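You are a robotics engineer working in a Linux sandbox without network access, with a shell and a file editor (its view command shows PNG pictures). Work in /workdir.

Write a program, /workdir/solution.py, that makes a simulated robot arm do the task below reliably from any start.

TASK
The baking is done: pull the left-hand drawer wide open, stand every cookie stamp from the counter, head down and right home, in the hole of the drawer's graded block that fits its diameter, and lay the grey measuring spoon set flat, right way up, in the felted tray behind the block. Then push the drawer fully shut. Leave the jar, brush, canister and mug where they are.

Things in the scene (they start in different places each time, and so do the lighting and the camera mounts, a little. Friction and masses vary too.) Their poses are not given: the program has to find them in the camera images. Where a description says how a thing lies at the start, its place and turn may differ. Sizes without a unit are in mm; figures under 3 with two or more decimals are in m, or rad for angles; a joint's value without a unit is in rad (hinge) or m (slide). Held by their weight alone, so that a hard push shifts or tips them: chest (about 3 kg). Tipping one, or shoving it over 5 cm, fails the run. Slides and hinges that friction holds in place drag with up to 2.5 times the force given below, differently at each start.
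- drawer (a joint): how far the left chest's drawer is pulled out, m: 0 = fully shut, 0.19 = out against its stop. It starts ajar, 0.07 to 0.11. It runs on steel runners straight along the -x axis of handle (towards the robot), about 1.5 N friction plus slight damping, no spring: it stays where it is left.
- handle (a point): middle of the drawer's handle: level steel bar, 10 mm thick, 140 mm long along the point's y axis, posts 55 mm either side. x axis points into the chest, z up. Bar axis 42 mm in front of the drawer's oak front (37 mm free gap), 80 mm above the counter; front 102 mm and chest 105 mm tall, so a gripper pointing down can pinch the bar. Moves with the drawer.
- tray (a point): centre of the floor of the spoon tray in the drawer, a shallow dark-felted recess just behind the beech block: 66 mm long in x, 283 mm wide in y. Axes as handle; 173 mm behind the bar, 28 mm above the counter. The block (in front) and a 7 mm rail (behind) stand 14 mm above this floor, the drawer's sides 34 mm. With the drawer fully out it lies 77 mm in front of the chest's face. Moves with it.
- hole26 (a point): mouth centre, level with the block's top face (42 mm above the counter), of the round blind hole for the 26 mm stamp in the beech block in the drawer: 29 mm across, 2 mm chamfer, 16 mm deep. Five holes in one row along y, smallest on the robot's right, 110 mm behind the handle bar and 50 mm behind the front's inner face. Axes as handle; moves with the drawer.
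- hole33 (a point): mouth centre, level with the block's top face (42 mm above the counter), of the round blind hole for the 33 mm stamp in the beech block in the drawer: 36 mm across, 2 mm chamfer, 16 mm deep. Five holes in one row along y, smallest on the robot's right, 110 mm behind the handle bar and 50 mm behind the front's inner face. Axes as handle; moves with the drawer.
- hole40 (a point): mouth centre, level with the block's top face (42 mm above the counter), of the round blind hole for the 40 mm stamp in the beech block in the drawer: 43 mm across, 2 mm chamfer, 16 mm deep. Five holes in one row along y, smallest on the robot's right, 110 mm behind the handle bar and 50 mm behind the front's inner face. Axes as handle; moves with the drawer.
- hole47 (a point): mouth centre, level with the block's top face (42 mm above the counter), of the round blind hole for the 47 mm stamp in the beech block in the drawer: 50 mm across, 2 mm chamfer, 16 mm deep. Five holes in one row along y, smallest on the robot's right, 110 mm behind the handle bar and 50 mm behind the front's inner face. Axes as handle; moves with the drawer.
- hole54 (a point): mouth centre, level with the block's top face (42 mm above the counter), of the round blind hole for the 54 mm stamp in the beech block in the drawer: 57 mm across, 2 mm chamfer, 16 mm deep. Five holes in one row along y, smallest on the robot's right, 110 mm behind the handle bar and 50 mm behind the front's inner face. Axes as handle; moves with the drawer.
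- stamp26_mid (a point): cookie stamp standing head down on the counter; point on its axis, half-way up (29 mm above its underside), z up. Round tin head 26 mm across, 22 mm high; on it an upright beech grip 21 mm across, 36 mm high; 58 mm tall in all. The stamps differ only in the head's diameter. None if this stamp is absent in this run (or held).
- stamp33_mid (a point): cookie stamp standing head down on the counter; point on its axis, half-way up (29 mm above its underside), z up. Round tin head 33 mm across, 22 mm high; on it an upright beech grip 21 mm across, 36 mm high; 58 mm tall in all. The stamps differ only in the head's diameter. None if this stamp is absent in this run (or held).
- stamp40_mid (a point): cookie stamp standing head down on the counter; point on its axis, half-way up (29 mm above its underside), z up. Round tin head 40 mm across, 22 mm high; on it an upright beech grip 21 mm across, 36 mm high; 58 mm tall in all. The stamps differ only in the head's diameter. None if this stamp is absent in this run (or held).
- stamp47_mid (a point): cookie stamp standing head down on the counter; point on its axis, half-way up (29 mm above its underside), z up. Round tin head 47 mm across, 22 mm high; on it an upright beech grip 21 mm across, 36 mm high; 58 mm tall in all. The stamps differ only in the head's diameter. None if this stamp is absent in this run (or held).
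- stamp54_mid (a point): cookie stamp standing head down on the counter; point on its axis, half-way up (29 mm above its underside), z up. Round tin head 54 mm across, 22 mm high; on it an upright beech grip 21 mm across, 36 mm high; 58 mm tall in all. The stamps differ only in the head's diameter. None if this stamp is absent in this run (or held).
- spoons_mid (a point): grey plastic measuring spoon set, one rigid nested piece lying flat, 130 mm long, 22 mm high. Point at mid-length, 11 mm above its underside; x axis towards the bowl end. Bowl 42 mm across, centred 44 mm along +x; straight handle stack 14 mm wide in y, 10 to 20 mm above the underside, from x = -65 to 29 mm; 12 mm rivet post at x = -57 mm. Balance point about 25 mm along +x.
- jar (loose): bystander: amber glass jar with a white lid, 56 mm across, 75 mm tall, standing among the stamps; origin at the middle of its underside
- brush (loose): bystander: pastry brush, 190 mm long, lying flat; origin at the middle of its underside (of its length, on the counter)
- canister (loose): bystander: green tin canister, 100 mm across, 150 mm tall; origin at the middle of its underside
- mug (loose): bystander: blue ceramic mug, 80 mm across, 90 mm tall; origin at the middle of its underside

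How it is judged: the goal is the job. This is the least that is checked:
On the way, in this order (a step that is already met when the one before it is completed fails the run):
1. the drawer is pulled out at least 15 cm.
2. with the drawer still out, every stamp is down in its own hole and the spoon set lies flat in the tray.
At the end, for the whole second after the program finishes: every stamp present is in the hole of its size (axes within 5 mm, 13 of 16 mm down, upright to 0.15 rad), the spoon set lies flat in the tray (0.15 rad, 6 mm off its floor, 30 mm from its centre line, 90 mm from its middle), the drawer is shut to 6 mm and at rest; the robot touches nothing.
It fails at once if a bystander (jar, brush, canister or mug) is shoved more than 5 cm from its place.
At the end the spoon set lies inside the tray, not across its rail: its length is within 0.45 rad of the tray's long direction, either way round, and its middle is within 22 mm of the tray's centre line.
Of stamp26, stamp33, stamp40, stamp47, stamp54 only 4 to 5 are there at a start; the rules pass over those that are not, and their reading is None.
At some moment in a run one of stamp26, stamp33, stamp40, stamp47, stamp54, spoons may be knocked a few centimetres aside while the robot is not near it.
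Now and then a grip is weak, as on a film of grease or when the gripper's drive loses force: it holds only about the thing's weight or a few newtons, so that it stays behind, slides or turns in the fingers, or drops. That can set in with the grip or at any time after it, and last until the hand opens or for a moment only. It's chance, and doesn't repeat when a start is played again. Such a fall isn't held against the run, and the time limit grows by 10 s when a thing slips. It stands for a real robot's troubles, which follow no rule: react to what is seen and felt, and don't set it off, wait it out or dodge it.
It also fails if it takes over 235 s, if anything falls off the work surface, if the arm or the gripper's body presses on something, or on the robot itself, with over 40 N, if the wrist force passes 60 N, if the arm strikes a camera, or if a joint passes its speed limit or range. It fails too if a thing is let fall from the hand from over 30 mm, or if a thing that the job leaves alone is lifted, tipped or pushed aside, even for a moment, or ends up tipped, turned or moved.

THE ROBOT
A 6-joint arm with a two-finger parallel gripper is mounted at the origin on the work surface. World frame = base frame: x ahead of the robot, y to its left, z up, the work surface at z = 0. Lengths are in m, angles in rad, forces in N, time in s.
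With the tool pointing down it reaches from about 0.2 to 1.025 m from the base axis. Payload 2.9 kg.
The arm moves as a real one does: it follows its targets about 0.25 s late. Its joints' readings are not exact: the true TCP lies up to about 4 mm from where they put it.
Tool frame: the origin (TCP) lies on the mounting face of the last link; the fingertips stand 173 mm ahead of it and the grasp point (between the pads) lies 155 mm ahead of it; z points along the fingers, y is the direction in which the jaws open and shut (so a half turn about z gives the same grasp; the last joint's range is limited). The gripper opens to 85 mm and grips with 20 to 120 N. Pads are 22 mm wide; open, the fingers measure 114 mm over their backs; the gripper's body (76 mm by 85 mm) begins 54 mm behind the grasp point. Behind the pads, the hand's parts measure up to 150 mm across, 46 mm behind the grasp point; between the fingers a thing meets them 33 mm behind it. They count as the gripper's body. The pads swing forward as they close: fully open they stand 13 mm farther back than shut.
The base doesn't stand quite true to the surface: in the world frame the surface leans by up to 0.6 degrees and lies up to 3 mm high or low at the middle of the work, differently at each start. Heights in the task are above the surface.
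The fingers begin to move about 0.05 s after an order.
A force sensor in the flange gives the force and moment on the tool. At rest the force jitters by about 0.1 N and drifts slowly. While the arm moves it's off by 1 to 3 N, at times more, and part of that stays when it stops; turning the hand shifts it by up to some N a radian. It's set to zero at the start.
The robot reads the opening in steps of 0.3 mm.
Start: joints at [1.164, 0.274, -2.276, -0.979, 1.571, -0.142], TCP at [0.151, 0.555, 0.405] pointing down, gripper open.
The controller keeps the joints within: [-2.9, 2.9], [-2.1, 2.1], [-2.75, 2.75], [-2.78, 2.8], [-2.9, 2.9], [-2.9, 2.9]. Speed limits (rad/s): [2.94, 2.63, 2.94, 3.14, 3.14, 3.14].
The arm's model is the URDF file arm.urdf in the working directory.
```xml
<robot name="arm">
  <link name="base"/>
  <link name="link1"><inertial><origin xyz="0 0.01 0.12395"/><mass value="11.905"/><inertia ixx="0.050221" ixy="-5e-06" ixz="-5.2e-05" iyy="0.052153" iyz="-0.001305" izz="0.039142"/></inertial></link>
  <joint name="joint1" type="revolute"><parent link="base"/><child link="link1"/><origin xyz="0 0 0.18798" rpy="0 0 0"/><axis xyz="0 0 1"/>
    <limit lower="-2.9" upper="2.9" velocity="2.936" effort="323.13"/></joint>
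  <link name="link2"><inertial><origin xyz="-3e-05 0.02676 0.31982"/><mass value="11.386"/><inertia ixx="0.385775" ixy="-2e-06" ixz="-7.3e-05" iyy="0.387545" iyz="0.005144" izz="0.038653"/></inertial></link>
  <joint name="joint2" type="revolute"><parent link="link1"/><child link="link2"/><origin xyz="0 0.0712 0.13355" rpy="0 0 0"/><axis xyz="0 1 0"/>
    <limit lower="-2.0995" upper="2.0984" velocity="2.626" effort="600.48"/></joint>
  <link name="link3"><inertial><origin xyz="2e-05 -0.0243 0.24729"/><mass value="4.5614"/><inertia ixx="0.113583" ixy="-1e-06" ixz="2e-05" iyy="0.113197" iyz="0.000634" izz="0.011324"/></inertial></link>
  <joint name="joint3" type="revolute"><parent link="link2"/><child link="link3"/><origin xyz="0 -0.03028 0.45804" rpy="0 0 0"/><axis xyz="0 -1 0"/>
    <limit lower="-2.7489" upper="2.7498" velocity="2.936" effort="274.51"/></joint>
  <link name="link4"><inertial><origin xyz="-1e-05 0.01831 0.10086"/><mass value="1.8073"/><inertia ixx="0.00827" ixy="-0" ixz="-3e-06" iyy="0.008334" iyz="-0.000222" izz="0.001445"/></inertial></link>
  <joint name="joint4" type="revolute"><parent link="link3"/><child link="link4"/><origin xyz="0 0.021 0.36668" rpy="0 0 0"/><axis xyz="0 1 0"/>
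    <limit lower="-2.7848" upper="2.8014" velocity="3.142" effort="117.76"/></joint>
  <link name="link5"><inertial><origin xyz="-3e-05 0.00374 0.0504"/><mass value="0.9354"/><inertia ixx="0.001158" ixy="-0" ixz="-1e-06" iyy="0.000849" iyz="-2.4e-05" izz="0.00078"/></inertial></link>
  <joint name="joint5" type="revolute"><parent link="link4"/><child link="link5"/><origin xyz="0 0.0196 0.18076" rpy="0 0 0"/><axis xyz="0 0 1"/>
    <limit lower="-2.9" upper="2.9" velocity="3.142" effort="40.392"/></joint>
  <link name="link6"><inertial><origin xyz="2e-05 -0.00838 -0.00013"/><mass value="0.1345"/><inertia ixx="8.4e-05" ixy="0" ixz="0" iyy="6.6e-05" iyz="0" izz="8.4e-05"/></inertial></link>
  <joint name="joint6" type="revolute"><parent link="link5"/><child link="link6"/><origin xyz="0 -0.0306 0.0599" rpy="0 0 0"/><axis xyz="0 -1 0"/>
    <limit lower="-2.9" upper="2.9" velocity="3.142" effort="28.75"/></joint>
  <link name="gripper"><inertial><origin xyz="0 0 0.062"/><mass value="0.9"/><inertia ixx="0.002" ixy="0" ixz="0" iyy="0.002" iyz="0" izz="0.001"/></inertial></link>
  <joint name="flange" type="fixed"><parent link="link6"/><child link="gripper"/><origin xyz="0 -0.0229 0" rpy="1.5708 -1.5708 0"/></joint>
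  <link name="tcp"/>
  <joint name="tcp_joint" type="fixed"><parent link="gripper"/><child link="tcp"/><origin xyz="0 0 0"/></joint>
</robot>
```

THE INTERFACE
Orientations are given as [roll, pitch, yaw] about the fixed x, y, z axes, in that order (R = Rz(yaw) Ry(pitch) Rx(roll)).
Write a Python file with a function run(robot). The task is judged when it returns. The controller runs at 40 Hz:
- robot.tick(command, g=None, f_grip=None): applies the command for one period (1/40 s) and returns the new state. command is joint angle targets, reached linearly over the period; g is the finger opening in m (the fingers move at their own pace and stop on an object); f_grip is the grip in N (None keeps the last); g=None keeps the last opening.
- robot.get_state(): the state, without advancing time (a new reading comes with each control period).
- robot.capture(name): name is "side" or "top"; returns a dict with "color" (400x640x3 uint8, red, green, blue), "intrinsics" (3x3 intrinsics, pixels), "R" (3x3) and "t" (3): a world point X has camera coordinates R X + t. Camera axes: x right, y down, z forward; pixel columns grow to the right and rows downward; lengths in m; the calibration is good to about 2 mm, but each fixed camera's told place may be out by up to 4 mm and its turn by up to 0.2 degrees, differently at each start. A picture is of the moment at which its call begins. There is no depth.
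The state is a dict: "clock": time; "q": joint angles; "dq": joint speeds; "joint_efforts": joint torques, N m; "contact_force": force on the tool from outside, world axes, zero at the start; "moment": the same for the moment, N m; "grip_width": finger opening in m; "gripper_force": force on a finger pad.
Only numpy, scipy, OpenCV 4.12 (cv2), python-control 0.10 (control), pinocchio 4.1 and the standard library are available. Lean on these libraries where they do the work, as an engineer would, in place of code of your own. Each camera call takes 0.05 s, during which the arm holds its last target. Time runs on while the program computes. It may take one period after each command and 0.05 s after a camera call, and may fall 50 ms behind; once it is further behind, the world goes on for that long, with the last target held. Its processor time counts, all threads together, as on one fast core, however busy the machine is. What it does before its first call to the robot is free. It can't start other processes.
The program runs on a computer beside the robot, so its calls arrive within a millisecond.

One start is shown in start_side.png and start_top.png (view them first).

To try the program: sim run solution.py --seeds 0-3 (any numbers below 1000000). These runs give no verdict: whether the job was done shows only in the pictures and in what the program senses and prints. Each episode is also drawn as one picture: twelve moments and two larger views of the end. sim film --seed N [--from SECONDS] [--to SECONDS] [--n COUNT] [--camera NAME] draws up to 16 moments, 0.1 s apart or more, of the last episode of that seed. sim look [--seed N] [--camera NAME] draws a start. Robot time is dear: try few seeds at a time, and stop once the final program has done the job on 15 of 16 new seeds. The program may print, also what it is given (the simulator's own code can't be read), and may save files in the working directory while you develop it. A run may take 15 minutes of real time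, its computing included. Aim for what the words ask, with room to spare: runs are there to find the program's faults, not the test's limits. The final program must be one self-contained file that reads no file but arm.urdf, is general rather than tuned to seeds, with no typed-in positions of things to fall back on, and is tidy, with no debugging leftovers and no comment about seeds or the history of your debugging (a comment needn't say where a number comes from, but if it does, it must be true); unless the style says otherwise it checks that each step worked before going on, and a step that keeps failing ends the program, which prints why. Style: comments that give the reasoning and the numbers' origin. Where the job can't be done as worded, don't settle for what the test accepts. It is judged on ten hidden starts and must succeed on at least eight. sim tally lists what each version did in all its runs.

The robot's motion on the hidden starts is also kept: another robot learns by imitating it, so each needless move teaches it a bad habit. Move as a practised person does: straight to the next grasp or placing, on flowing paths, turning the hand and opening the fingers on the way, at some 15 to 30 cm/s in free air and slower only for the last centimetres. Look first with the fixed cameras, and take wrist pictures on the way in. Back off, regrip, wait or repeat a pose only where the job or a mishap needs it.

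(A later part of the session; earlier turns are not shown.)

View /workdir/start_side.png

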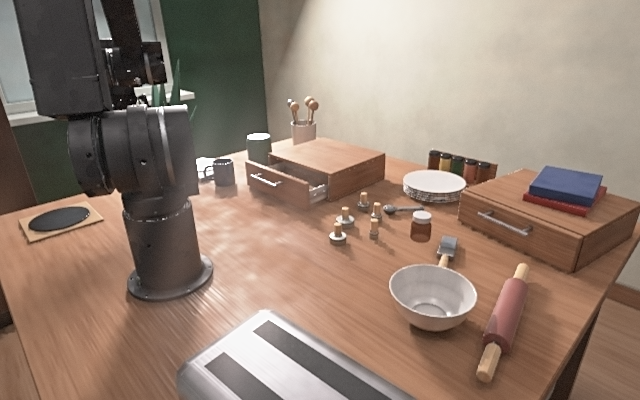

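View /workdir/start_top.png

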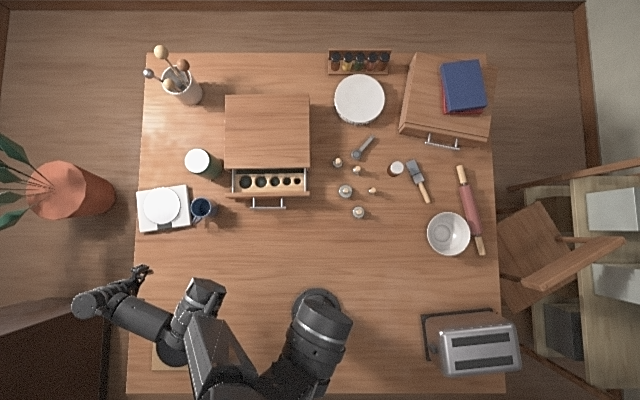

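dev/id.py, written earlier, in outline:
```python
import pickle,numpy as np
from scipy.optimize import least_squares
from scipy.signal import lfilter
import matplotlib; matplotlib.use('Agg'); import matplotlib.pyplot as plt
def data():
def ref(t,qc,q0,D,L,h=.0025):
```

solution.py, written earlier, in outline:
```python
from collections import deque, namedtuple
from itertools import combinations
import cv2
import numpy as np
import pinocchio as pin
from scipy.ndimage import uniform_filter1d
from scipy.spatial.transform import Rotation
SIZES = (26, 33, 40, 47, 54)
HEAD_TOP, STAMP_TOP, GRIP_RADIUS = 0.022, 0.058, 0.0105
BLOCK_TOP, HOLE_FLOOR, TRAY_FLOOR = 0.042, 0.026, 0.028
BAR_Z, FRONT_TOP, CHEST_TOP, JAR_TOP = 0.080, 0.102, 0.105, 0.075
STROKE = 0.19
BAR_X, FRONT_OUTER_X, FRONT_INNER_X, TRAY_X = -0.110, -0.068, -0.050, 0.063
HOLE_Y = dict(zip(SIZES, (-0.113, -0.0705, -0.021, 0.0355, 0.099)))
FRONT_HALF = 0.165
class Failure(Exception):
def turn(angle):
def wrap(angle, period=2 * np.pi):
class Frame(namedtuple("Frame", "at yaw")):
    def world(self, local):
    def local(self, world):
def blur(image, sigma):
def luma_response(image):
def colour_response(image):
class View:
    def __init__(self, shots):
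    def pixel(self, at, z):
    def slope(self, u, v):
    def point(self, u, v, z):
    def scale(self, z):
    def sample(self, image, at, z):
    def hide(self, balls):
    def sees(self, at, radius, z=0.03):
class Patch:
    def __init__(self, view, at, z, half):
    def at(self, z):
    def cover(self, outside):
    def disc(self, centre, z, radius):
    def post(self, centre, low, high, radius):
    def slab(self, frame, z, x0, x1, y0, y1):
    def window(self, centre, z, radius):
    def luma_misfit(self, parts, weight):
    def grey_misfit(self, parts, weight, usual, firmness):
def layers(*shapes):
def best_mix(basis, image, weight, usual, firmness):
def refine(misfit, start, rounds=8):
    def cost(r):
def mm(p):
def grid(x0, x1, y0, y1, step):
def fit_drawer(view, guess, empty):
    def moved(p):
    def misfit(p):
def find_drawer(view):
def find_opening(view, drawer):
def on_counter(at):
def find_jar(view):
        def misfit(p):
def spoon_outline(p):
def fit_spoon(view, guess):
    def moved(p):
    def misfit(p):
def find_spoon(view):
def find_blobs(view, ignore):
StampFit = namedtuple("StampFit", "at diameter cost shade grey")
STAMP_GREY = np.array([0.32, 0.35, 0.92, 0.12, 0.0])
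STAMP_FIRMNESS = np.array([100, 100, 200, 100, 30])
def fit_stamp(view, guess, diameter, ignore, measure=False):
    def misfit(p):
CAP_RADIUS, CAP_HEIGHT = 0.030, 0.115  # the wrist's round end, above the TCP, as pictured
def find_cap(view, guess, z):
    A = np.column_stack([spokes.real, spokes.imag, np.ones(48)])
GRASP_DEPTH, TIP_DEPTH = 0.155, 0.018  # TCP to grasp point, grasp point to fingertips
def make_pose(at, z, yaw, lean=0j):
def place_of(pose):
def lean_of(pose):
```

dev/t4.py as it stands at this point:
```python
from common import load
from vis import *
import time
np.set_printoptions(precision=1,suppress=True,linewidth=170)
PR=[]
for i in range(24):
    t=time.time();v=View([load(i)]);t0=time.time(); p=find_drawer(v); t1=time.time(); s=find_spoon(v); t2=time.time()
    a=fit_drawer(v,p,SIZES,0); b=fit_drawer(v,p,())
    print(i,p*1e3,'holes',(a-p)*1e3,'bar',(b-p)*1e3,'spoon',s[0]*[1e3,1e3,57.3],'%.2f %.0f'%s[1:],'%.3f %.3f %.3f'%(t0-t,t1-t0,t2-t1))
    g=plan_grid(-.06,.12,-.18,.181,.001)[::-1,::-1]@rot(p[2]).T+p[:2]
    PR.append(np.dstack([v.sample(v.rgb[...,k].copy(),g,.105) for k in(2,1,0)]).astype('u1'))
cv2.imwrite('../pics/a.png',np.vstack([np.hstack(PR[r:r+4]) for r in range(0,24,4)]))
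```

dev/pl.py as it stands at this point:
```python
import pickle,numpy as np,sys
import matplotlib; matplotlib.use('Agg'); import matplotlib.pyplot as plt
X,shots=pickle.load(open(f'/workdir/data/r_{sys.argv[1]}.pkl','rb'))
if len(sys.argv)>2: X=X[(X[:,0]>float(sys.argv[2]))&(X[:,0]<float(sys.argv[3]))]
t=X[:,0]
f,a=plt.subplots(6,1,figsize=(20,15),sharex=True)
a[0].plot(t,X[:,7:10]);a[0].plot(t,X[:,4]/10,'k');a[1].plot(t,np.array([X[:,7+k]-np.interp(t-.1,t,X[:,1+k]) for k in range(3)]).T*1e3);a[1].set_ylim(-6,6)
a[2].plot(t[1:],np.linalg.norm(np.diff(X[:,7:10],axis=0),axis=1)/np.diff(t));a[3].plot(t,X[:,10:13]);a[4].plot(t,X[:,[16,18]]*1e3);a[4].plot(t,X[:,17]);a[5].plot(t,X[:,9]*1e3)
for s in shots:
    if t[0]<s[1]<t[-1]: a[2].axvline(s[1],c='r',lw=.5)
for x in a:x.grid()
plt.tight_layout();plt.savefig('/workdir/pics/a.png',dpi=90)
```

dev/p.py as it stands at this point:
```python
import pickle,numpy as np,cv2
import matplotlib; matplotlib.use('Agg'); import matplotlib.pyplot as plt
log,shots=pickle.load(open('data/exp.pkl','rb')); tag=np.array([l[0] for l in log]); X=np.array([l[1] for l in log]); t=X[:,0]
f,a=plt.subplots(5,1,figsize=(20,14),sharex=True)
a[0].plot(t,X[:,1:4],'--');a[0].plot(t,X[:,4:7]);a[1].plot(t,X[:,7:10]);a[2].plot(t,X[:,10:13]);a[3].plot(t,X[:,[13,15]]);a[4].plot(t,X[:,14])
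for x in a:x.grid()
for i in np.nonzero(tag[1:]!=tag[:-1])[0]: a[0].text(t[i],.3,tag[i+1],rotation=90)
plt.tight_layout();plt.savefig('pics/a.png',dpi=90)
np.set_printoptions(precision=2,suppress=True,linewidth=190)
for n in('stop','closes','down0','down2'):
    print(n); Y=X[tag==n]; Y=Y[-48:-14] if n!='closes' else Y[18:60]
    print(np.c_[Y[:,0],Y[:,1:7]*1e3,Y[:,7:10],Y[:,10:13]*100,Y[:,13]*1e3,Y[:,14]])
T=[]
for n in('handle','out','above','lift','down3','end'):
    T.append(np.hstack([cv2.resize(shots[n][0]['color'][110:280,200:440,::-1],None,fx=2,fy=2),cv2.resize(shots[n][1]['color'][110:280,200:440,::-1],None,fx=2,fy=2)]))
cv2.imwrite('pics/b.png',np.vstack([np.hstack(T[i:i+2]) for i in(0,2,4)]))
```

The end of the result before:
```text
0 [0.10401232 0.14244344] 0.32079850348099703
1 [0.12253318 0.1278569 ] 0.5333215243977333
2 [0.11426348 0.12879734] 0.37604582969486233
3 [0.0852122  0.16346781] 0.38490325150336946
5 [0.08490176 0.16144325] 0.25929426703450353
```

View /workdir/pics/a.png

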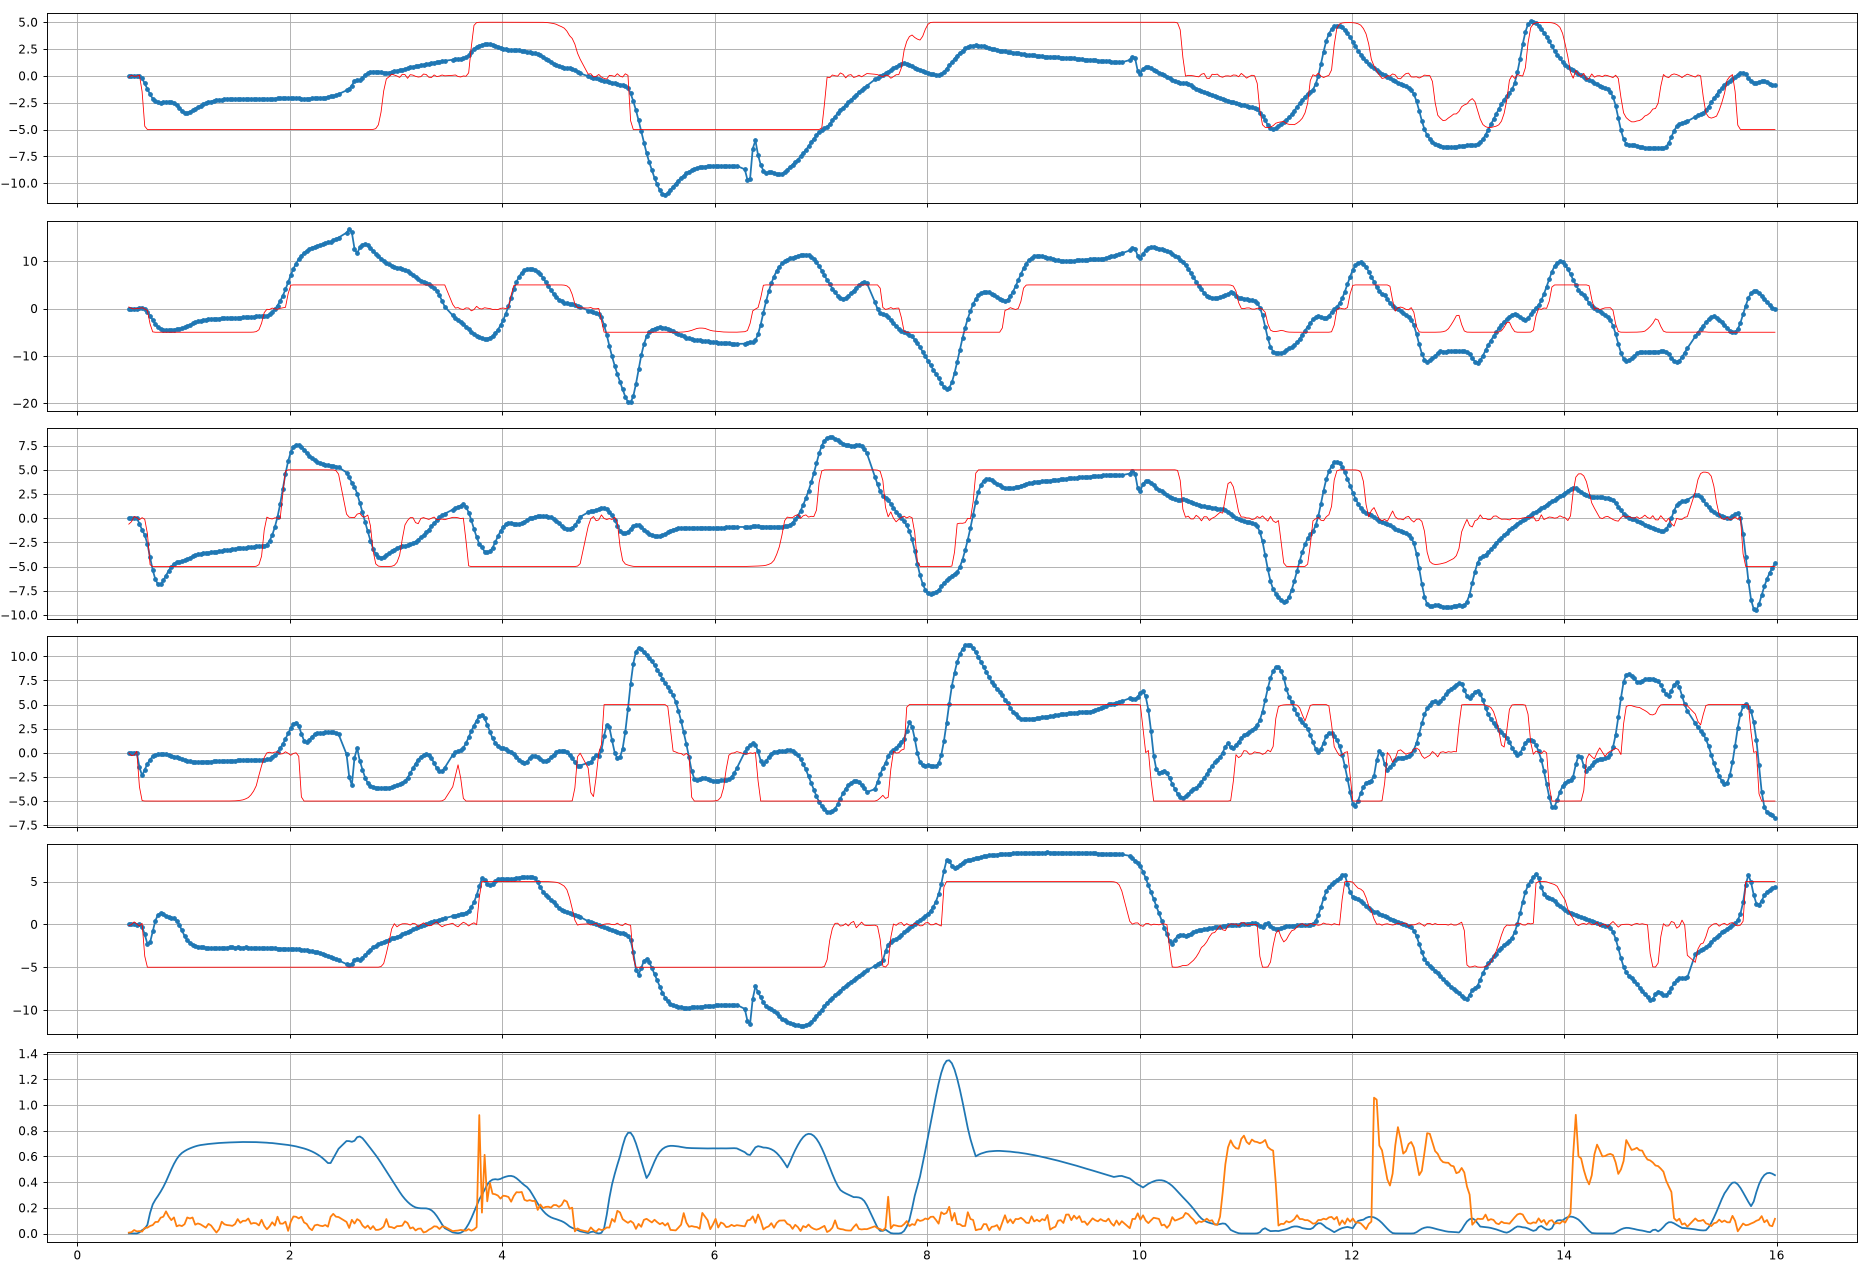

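```bash
cd /workdir; cat > dev/id2.py <<'E'
import sys; sys.path.insert(0,'dev')
from id import *
from scipy.optimize import differential_evolution
from scipy.ndimage import uniform_filter1d
f,ax=plt.subplots(5,2,figsize=(24,15))
# Observed directly: while a joint slides, I = b*sign(v) - e (inertia taken out). Look at dI/dt / e against candidates for the gate.
rows=[]
for t,qc,q,F in data():
    tt,u=ref(t,qc,q[0],.1,.14); U=np.array([np.interp(t,tt,u[:,j]) for j in range(6)]).T
    v=np.gradient(q,t,axis=0); acc=np.gradient(v,t,axis=0); e=U-q; de=np.gradient(e,t,axis=0); cv=np.gradient(qc,t,axis=0)
    rows.append(np.dstack([v,acc,e,de,np.repeat(np.linalg.norm(F,axis=1)[:,None],6,1),np.repeat(abs(v).max(1)[:,None],6,1),abs(qc-q)]))
R=np.vstack(rows)
for k,j in enumerate((0,1,2,3,5)):
    v,acc,e,de,F,vm,lagc=R[:,j].T
    m=(abs(v)>.012)&(abs(e)>.002)&(abs(acc)<.5)&(np.roll(v,2)*v>0)&(abs(np.roll(v,2))>.01)
    ax[k,0].scatter(abs(v[m]),(-de/e)[m],c=F[m]>5,s=8,cmap='bwr');ax[k,0].set_xscale('log');ax[k,0].set_ylim(-4,10);ax[k,0].grid()
    ax[k,1].scatter(vm[m],(-de/e)[m],c=F[m]>5,s=8,cmap='bwr');ax[k,1].set_xscale('log');ax[k,1].set_ylim(-4,10);ax[k,1].grid()
plt.tight_layout();plt.savefig('pics/a.png',dpi=75)
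E
python3 dev/id2.py
```

View /workdir/pics/a.png

```text
/workdir/dev/id2.py:16: RuntimeWarning: divide by zero encountered in divide
  ax[k,0].scatter(abs(v[m]),(-de/e)[m],c=F[m]>5,s=8,cmap='bwr');ax[k,0].set_xscale('log');ax[k,0].set_ylim(-4,10);ax[k,0].grid()
/workdir/dev/id2.py:17: RuntimeWarning: divide by zero encountered in divide
  ax[k,1].scatter(vm[m],(-de/e)[m],c=F[m]>5,s=8,cmap='bwr');ax[k,1].set_xscale('log');ax[k,1].set_ylim(-4,10);ax[k,1].grid()
```

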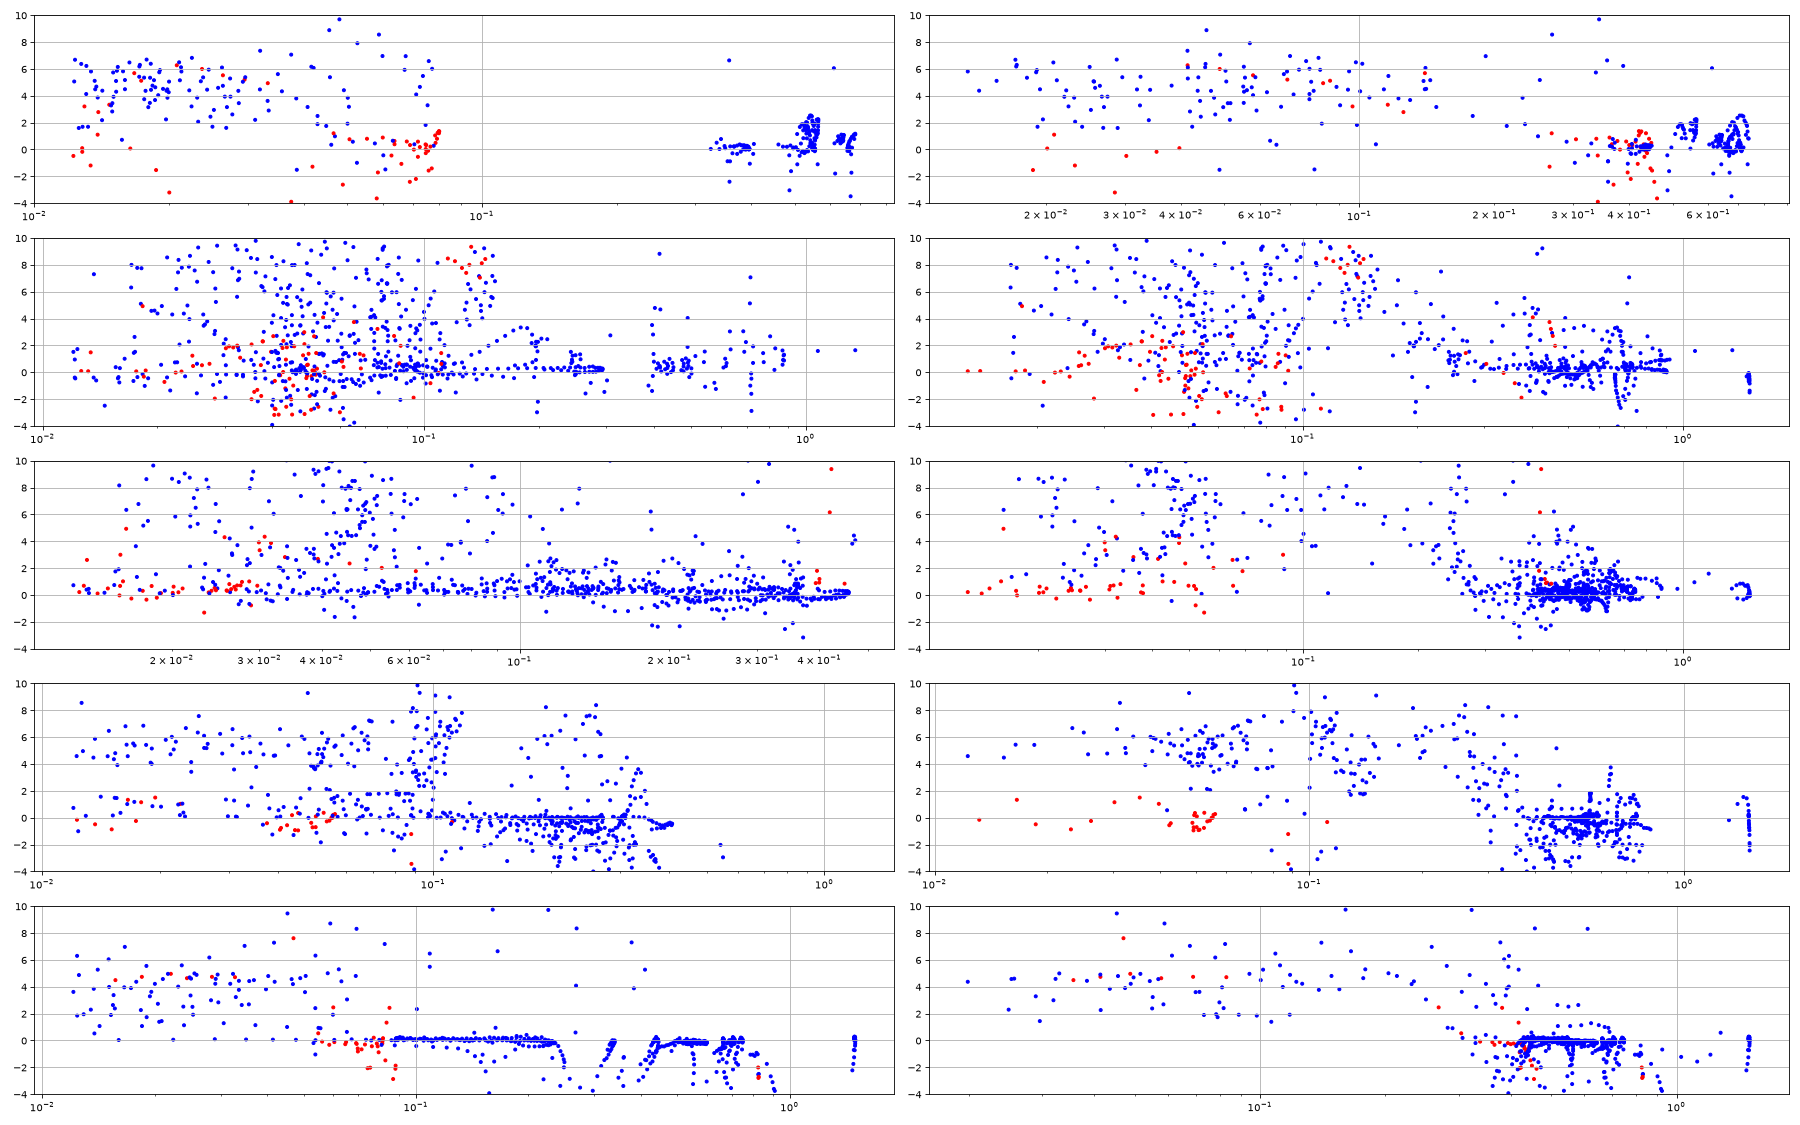

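```bash
cd /workdir; cat > dev/id3.py <<'E'
import sys; sys.path.insert(0,'dev')
from id import *
import pinocchio as pin
D=list(data()); h=.005
def sim(P,t,qc,q,F):
    tt,u=ref(t,qc,q[0],P[0],P[1],h); b=P[2:8]*1e-3; kd=P[8:14]; rate=P[14]; gate=P[15]
    ud=np.gradient(u,h,axis=0); udd=np.gradient(ud,h,axis=0); vm=np.interp(tt,t,abs(np.gradient(q,t,axis=0)).max(1))
    g=1/(1+np.exp(np.clip((vm-gate)/.02,-30,30)))*(np.interp(tt,t,np.linalg.norm(F,axis=1))<P[16])*rate*h
    ue=u-udd*kd*1e-3; y=u[0].copy(); I=np.zeros(6); out=np.empty_like(u)
    for k in range(len(tt)):
        e=ue[k]-y+I; y=y+(e-np.clip(e,-b,b))*.3; I=I+(u[k]-y)*g[k]; out[k]=y
    return (np.array([np.interp(t,tt,out[:,j]) for j in range(6)]).T-q)*1e3
P0=np.r_[.09,.14,[4.5]*6,1,2,1,-.5,0.1,-.5,5,.3]
def r(p): return np.concatenate([sim(np.r_[p,4],*d).ravel() for d in D])
s=least_squares(r,P0,diff_step=.02,loss='soft_l1',f_scale=.7,x_scale=abs(P0),max_nfev=8); print(s.x.round(3),s.fun.reshape(-1,6).std(0))
f,ax=plt.subplots(5,1,figsize=(22,14)); d=D[1]; E=sim(np.r_[s.x,4],*d); E0=sim(np.r_[s.x[:2],np.zeros(12),0,.3,4],*d); m=d[0]<30
for a,j in zip(ax,(0,1,2,3,5)): a.plot(d[0][m],E0[m,j]);a.plot(d[0][m],E[m,j]);a.grid()
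plt.tight_layout();plt.savefig('pics/a.png',dpi=80)
E
time python3 dev/id3.py
```

View /workdir/pics/a.png

```text
[ 0.087  0.147  2.484  6.467  4.569  3.551  4.374  3.974  1.28   1.083
  1.275 -0.701  0.049 -0.564  5.067  0.303] [1.68752498 2.62978821 1.45950066 0.97988158 0.32020732 1.19920781]

real	0m20.445s
user	0m22.785s
sys	0m0.264s
```

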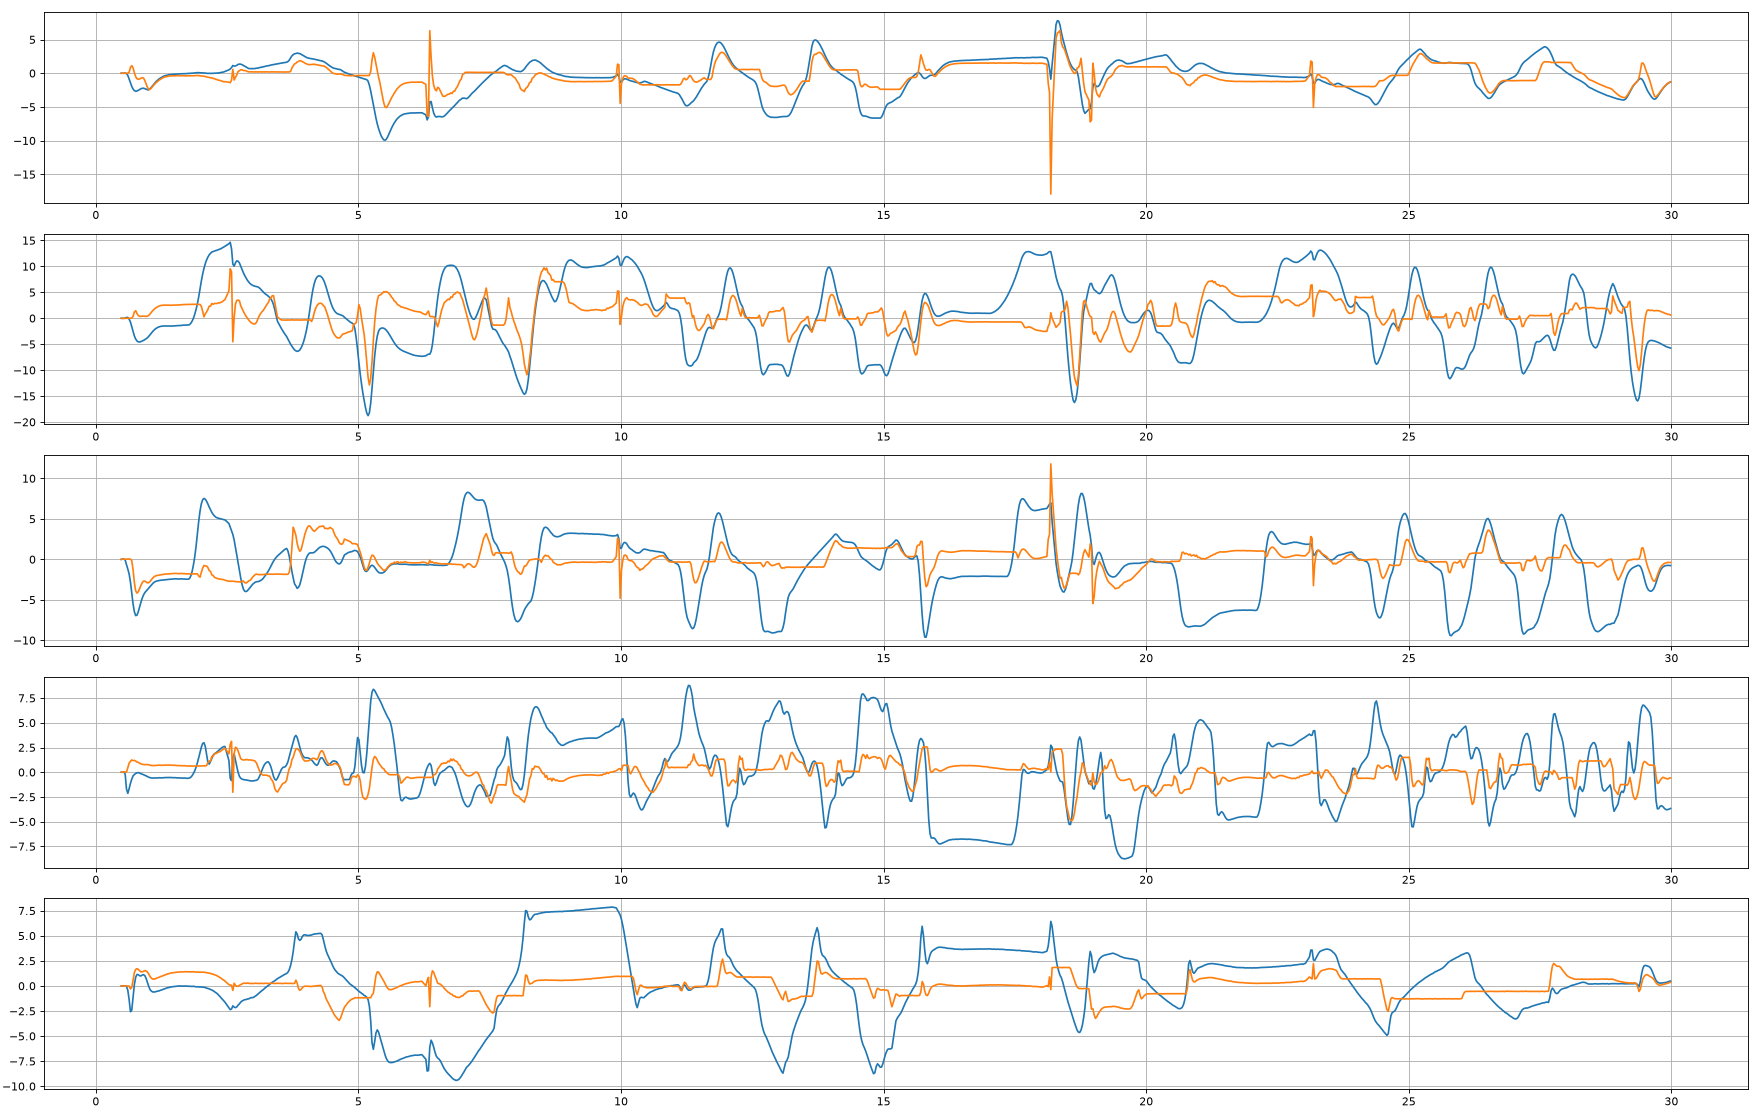

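```bash
cd /workdir; cat > dev/off.py <<'E'
import sys,pickle; sys.path.insert(0,'.')
from solution import *
import matplotlib; matplotlib.use('Agg'); import matplotlib.pyplot as plt
class Plant:
    def __init__(s,b):
        s.q=np.array([1.164,0.274,-2.276,-0.979,1.571,-0.142]); s.u=s.q.copy(); s.I=np.zeros(6); s.b=b; s.t=0; s.c=s.q.copy(); s.buf=deque([s.q.copy()]*17); s.v=0
    def get_state(s): return dict(clock=s.t,q=s.q.copy(),contact_force=np.zeros(3),moment=np.zeros(3),grip_width=.03)
    def tick(s,c,g,f):
        q0=s.q.copy()
        for k in range(5):
            s.buf.append(s.c+(c-s.c)*(k+1)/5); s.u+=(s.buf.popleft()-s.u)*(1-np.exp(-.005/.147)); e=s.u-s.q+s.I; s.q+=(e-np.clip(e,-s.b,s.b))*.3
            if s.v<.3: s.I+=(s.u-s.q)*5*.005
        s.v=abs(s.q-q0).max()/.025; s.c=c; s.t+=.025; return s.get_state()
class A(Arm):
    share=0; sm=.5; sg=np.zeros(6); I=np.zeros(6); push=np.zeros(6)
    def tick(self,pose=None,periods=1):
        self.pose = self.pose if pose is None else pose
        rotation, q = orientation(self.pose)[0], self.q
        for _ in range(3):
            tool = self.forward(q)
            error = np.concatenate([self.pose[:3] - tool.translation,pin.log3(rotation @ tool.rotation.T)])
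            q = q + np.linalg.solve(pin.computeFrameJacobian(self.model, self.data, q, self.frame, pin.LOCAL_WORLD_ALIGNED), error)
        self.sg=np.clip(self.sg+(q-self.q)/.0002,-1,1)
        push=self.push+self.sm*(self.share*np.array([3.5,6,4.5,3.6,4.4,4])*1e-3*self.sg-self.I-self.push)
        if abs(q-self.q).max()<.3*DT: self.I=self.I+push*5*DT
        self.state=self.robot.tick(q+push+self.LAG*(q+push-self.q-self.push)/DT,0,0); self.q,self.push=q,push
        self.log.append(np.r_[self.clock,self.pose[:3],self.tool().act(np.array([0,0,.05]))+[0,0,.05]])
f,ax=plt.subplots(4,2,figsize=(22,14))
for c,bs in enumerate((np.array([2.5,6.5,4.6,3.5,4.4,4]),np.array([4.5,5,6,3,4.4,4]))):
  for a,sh in zip(ax[:,c],(0,.6,.8,1)):
    arm=A(Plant(bs*1e-3)); arm.share=sh; arm.log=[]
    arm.follow(line(arm.pose,make_pose(.45-.2j,.052,0))); arm.wait(.5); arm.log=[]
    arm.follow(arch(arm.pose,make_pose(.5+.25j,.071,.5),.17,(.2,.2),(.012,.04)),creep=(.032,.025),stop=lambda l:l<.021); arm.wait(.2)
    for st in (.002j,-.002,-.002j):
        arm.follow(line(arm.pose,arm.pose+make_pose(st,.003,0))); arm.follow(line(arm.pose,arm.pose+make_pose(0j,-.02,0)),.02,stop=lambda l:l<.017); arm.wait(.2)
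    X=np.array(arm.log);t=X[:,0]; a.plot(t,np.array([X[:,4+k]-np.interp(t-.1,t,X[:,1+k]) for k in range(3)]).T*1e3);a.plot(t,(X[:,6]-.094)*300,'k');a.set_ylim(-5,5);a.grid()
plt.tight_layout();plt.savefig('pics/a.png',dpi=80)
E
python3 dev/off.py
cat > dev/caps.py <<'E'
import sys,pickle; sys.path.insert(0,'.')
from solution import *
X,shots=pickle.load(open(f'data/r_{sys.argv[1]}.pkl','rb'))
class R:
    def get_state(s): return dict(q=shots[0][2],clock=0)
arm=Arm(R());T=[]
for n,t,q,c in shots[2:]:
    arm.state=dict(q=q); cap=arm.tool().act(np.array([0,0,-GRASP_DEPTH-CAP_HEIGHT])); v=View([c]); felt=complex(*cap[:2]); 
    a=find_cap(v,felt,cap[2]) if on_counter(felt) else None
    print('%.1f'%t,cap.round(3),None if a is None else np.round((felt-a)*1e3,1),getattr(find_cap,'info',0))
    v.hide(arm.balls()); im=c['color'][100:280,200:460,::-1].copy(); h=v.hidden[100:280,200:460]; im[h!=cv2.erode(h,np.ones((3,3)))]=(0,255,0)
    for b,d in find_blobs(v,[]): cv2.circle(im,tuple((v.pixel(b,.03)-[200,100]).round().astype(int).tolist()),1,(0,0,255),-1)
    im=cv2.resize(im,None,fx=1.5,fy=1.5); cv2.putText(im,'%.1f'%t,(5,20),0,.6,(0,255,255),2); T.append(im)
while len(T)%5:T.append(T[0]*0)
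cv2.imwrite('pics/b.png',np.vstack([np.hstack(T[r:r+5]) for r in range(0,len(T),5)]))
E
python3 dev/caps.py 545472
```

View /workdir/pics/a.png

View /workdir/pics/b.png

```text
0.0 [0.15  0.555 0.519] None 0
2.5 [0.482 0.237 0.487] (-0.6+0.9j) (np.float64(34.0), np.float64(0.02905544950370185))
3.5 [0.508 0.213 0.354] (-0.6+1.6j) (np.float64(37.0), np.float64(0.02856878674111901))
4.7 [0.418 0.212 0.356] (-2.6+1.6j) (np.float64(37.0), np.float64(0.02937320752404919))
6.2 [ 0.436 -0.042  0.416] (-1.3+2.1j) (np.float64(35.0), np.float64(0.030723702029836972))
7.4 [ 0.391 -0.204  0.323] None (np.float64(17.0), np.float64(0.027958514630541314))
9.8 [0.519 0.219 0.438] (-2.3+1.2j) (np.float64(39.0), np.float64(0.030149572417194723))
15.2 [0.543 0.301 0.365] (-3.3+1.6j) (np.float64(39.0), np.float64(0.029892171700994244))
18.0 [ 0.426 -0.267  0.414] (-1.2+3.4j) (np.float64(34.0), np.float64(0.03108815576846482))
18.2 [ 0.419 -0.302  0.415] (-0.9+3.5j) (np.float64(30.0), np.float64(0.030990478968234623))
18.8 [ 0.419 -0.299  0.445] (-0.7+3.3j) (np.float64(30.0), np.float64(0.031076636675575826))
20.1 [ 0.394 -0.419  0.323] None (np.float64(24.0), np.float64(0.03121438695255022))
23.0 [0.513 0.164 0.439] (-2.5+1.5j) (np.float64(35.0), np.float64(0.02958806110421717))
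28.9 [0.529 0.247 0.362] (-1.6+1.6j) (np.float64(29.0), np.float64(0.028937094484333237))
30.0 [0.513 0.112 0.416] (-2.4+2j) (np.float64(42.0), np.float64(0.02956696451291697))
31.4 [ 0.494 -0.051  0.322] None (np.float64(34.0), np.float64(0.027603741626475383))
32.8 [0.516 0.113 0.443] (-2.5+1.7j) (np.float64(41.0), np.float64(0.029782451786183353))
38.5 [0.526 0.192 0.356] (-2.6+1.4j) (np.float64(35.0), np.float64(0.02942745305593415))
40.0 [ 0.49  -0.048  0.404] (-1.8+1.9j) (np.float64(40.0), np.float64(0.030288807262226543))
41.2 [ 0.463 -0.217  0.323] (-3+3.7j) (np.float64(28.0), np.float64(0.0297749940851475))
42.7 [0.508 0.001 0.394] (-0+1.7j) (np.float64(31.0), np.float64(0.0288478655933828))
48.6 [0.529 0.101 0.345] (-2.2+1.8j) (np.float64(31.0), np.float64(0.029970760659861456))
49.4 [0.556 0.053 0.395] (-2.2+1j) (np.float64(35.0), np.float64(0.03007377705585887))
50.8 [ 0.626 -0.073  0.294] (-2.8+3.6j) (np.float64(36.0), np.float64(0.03014874564107074))
```

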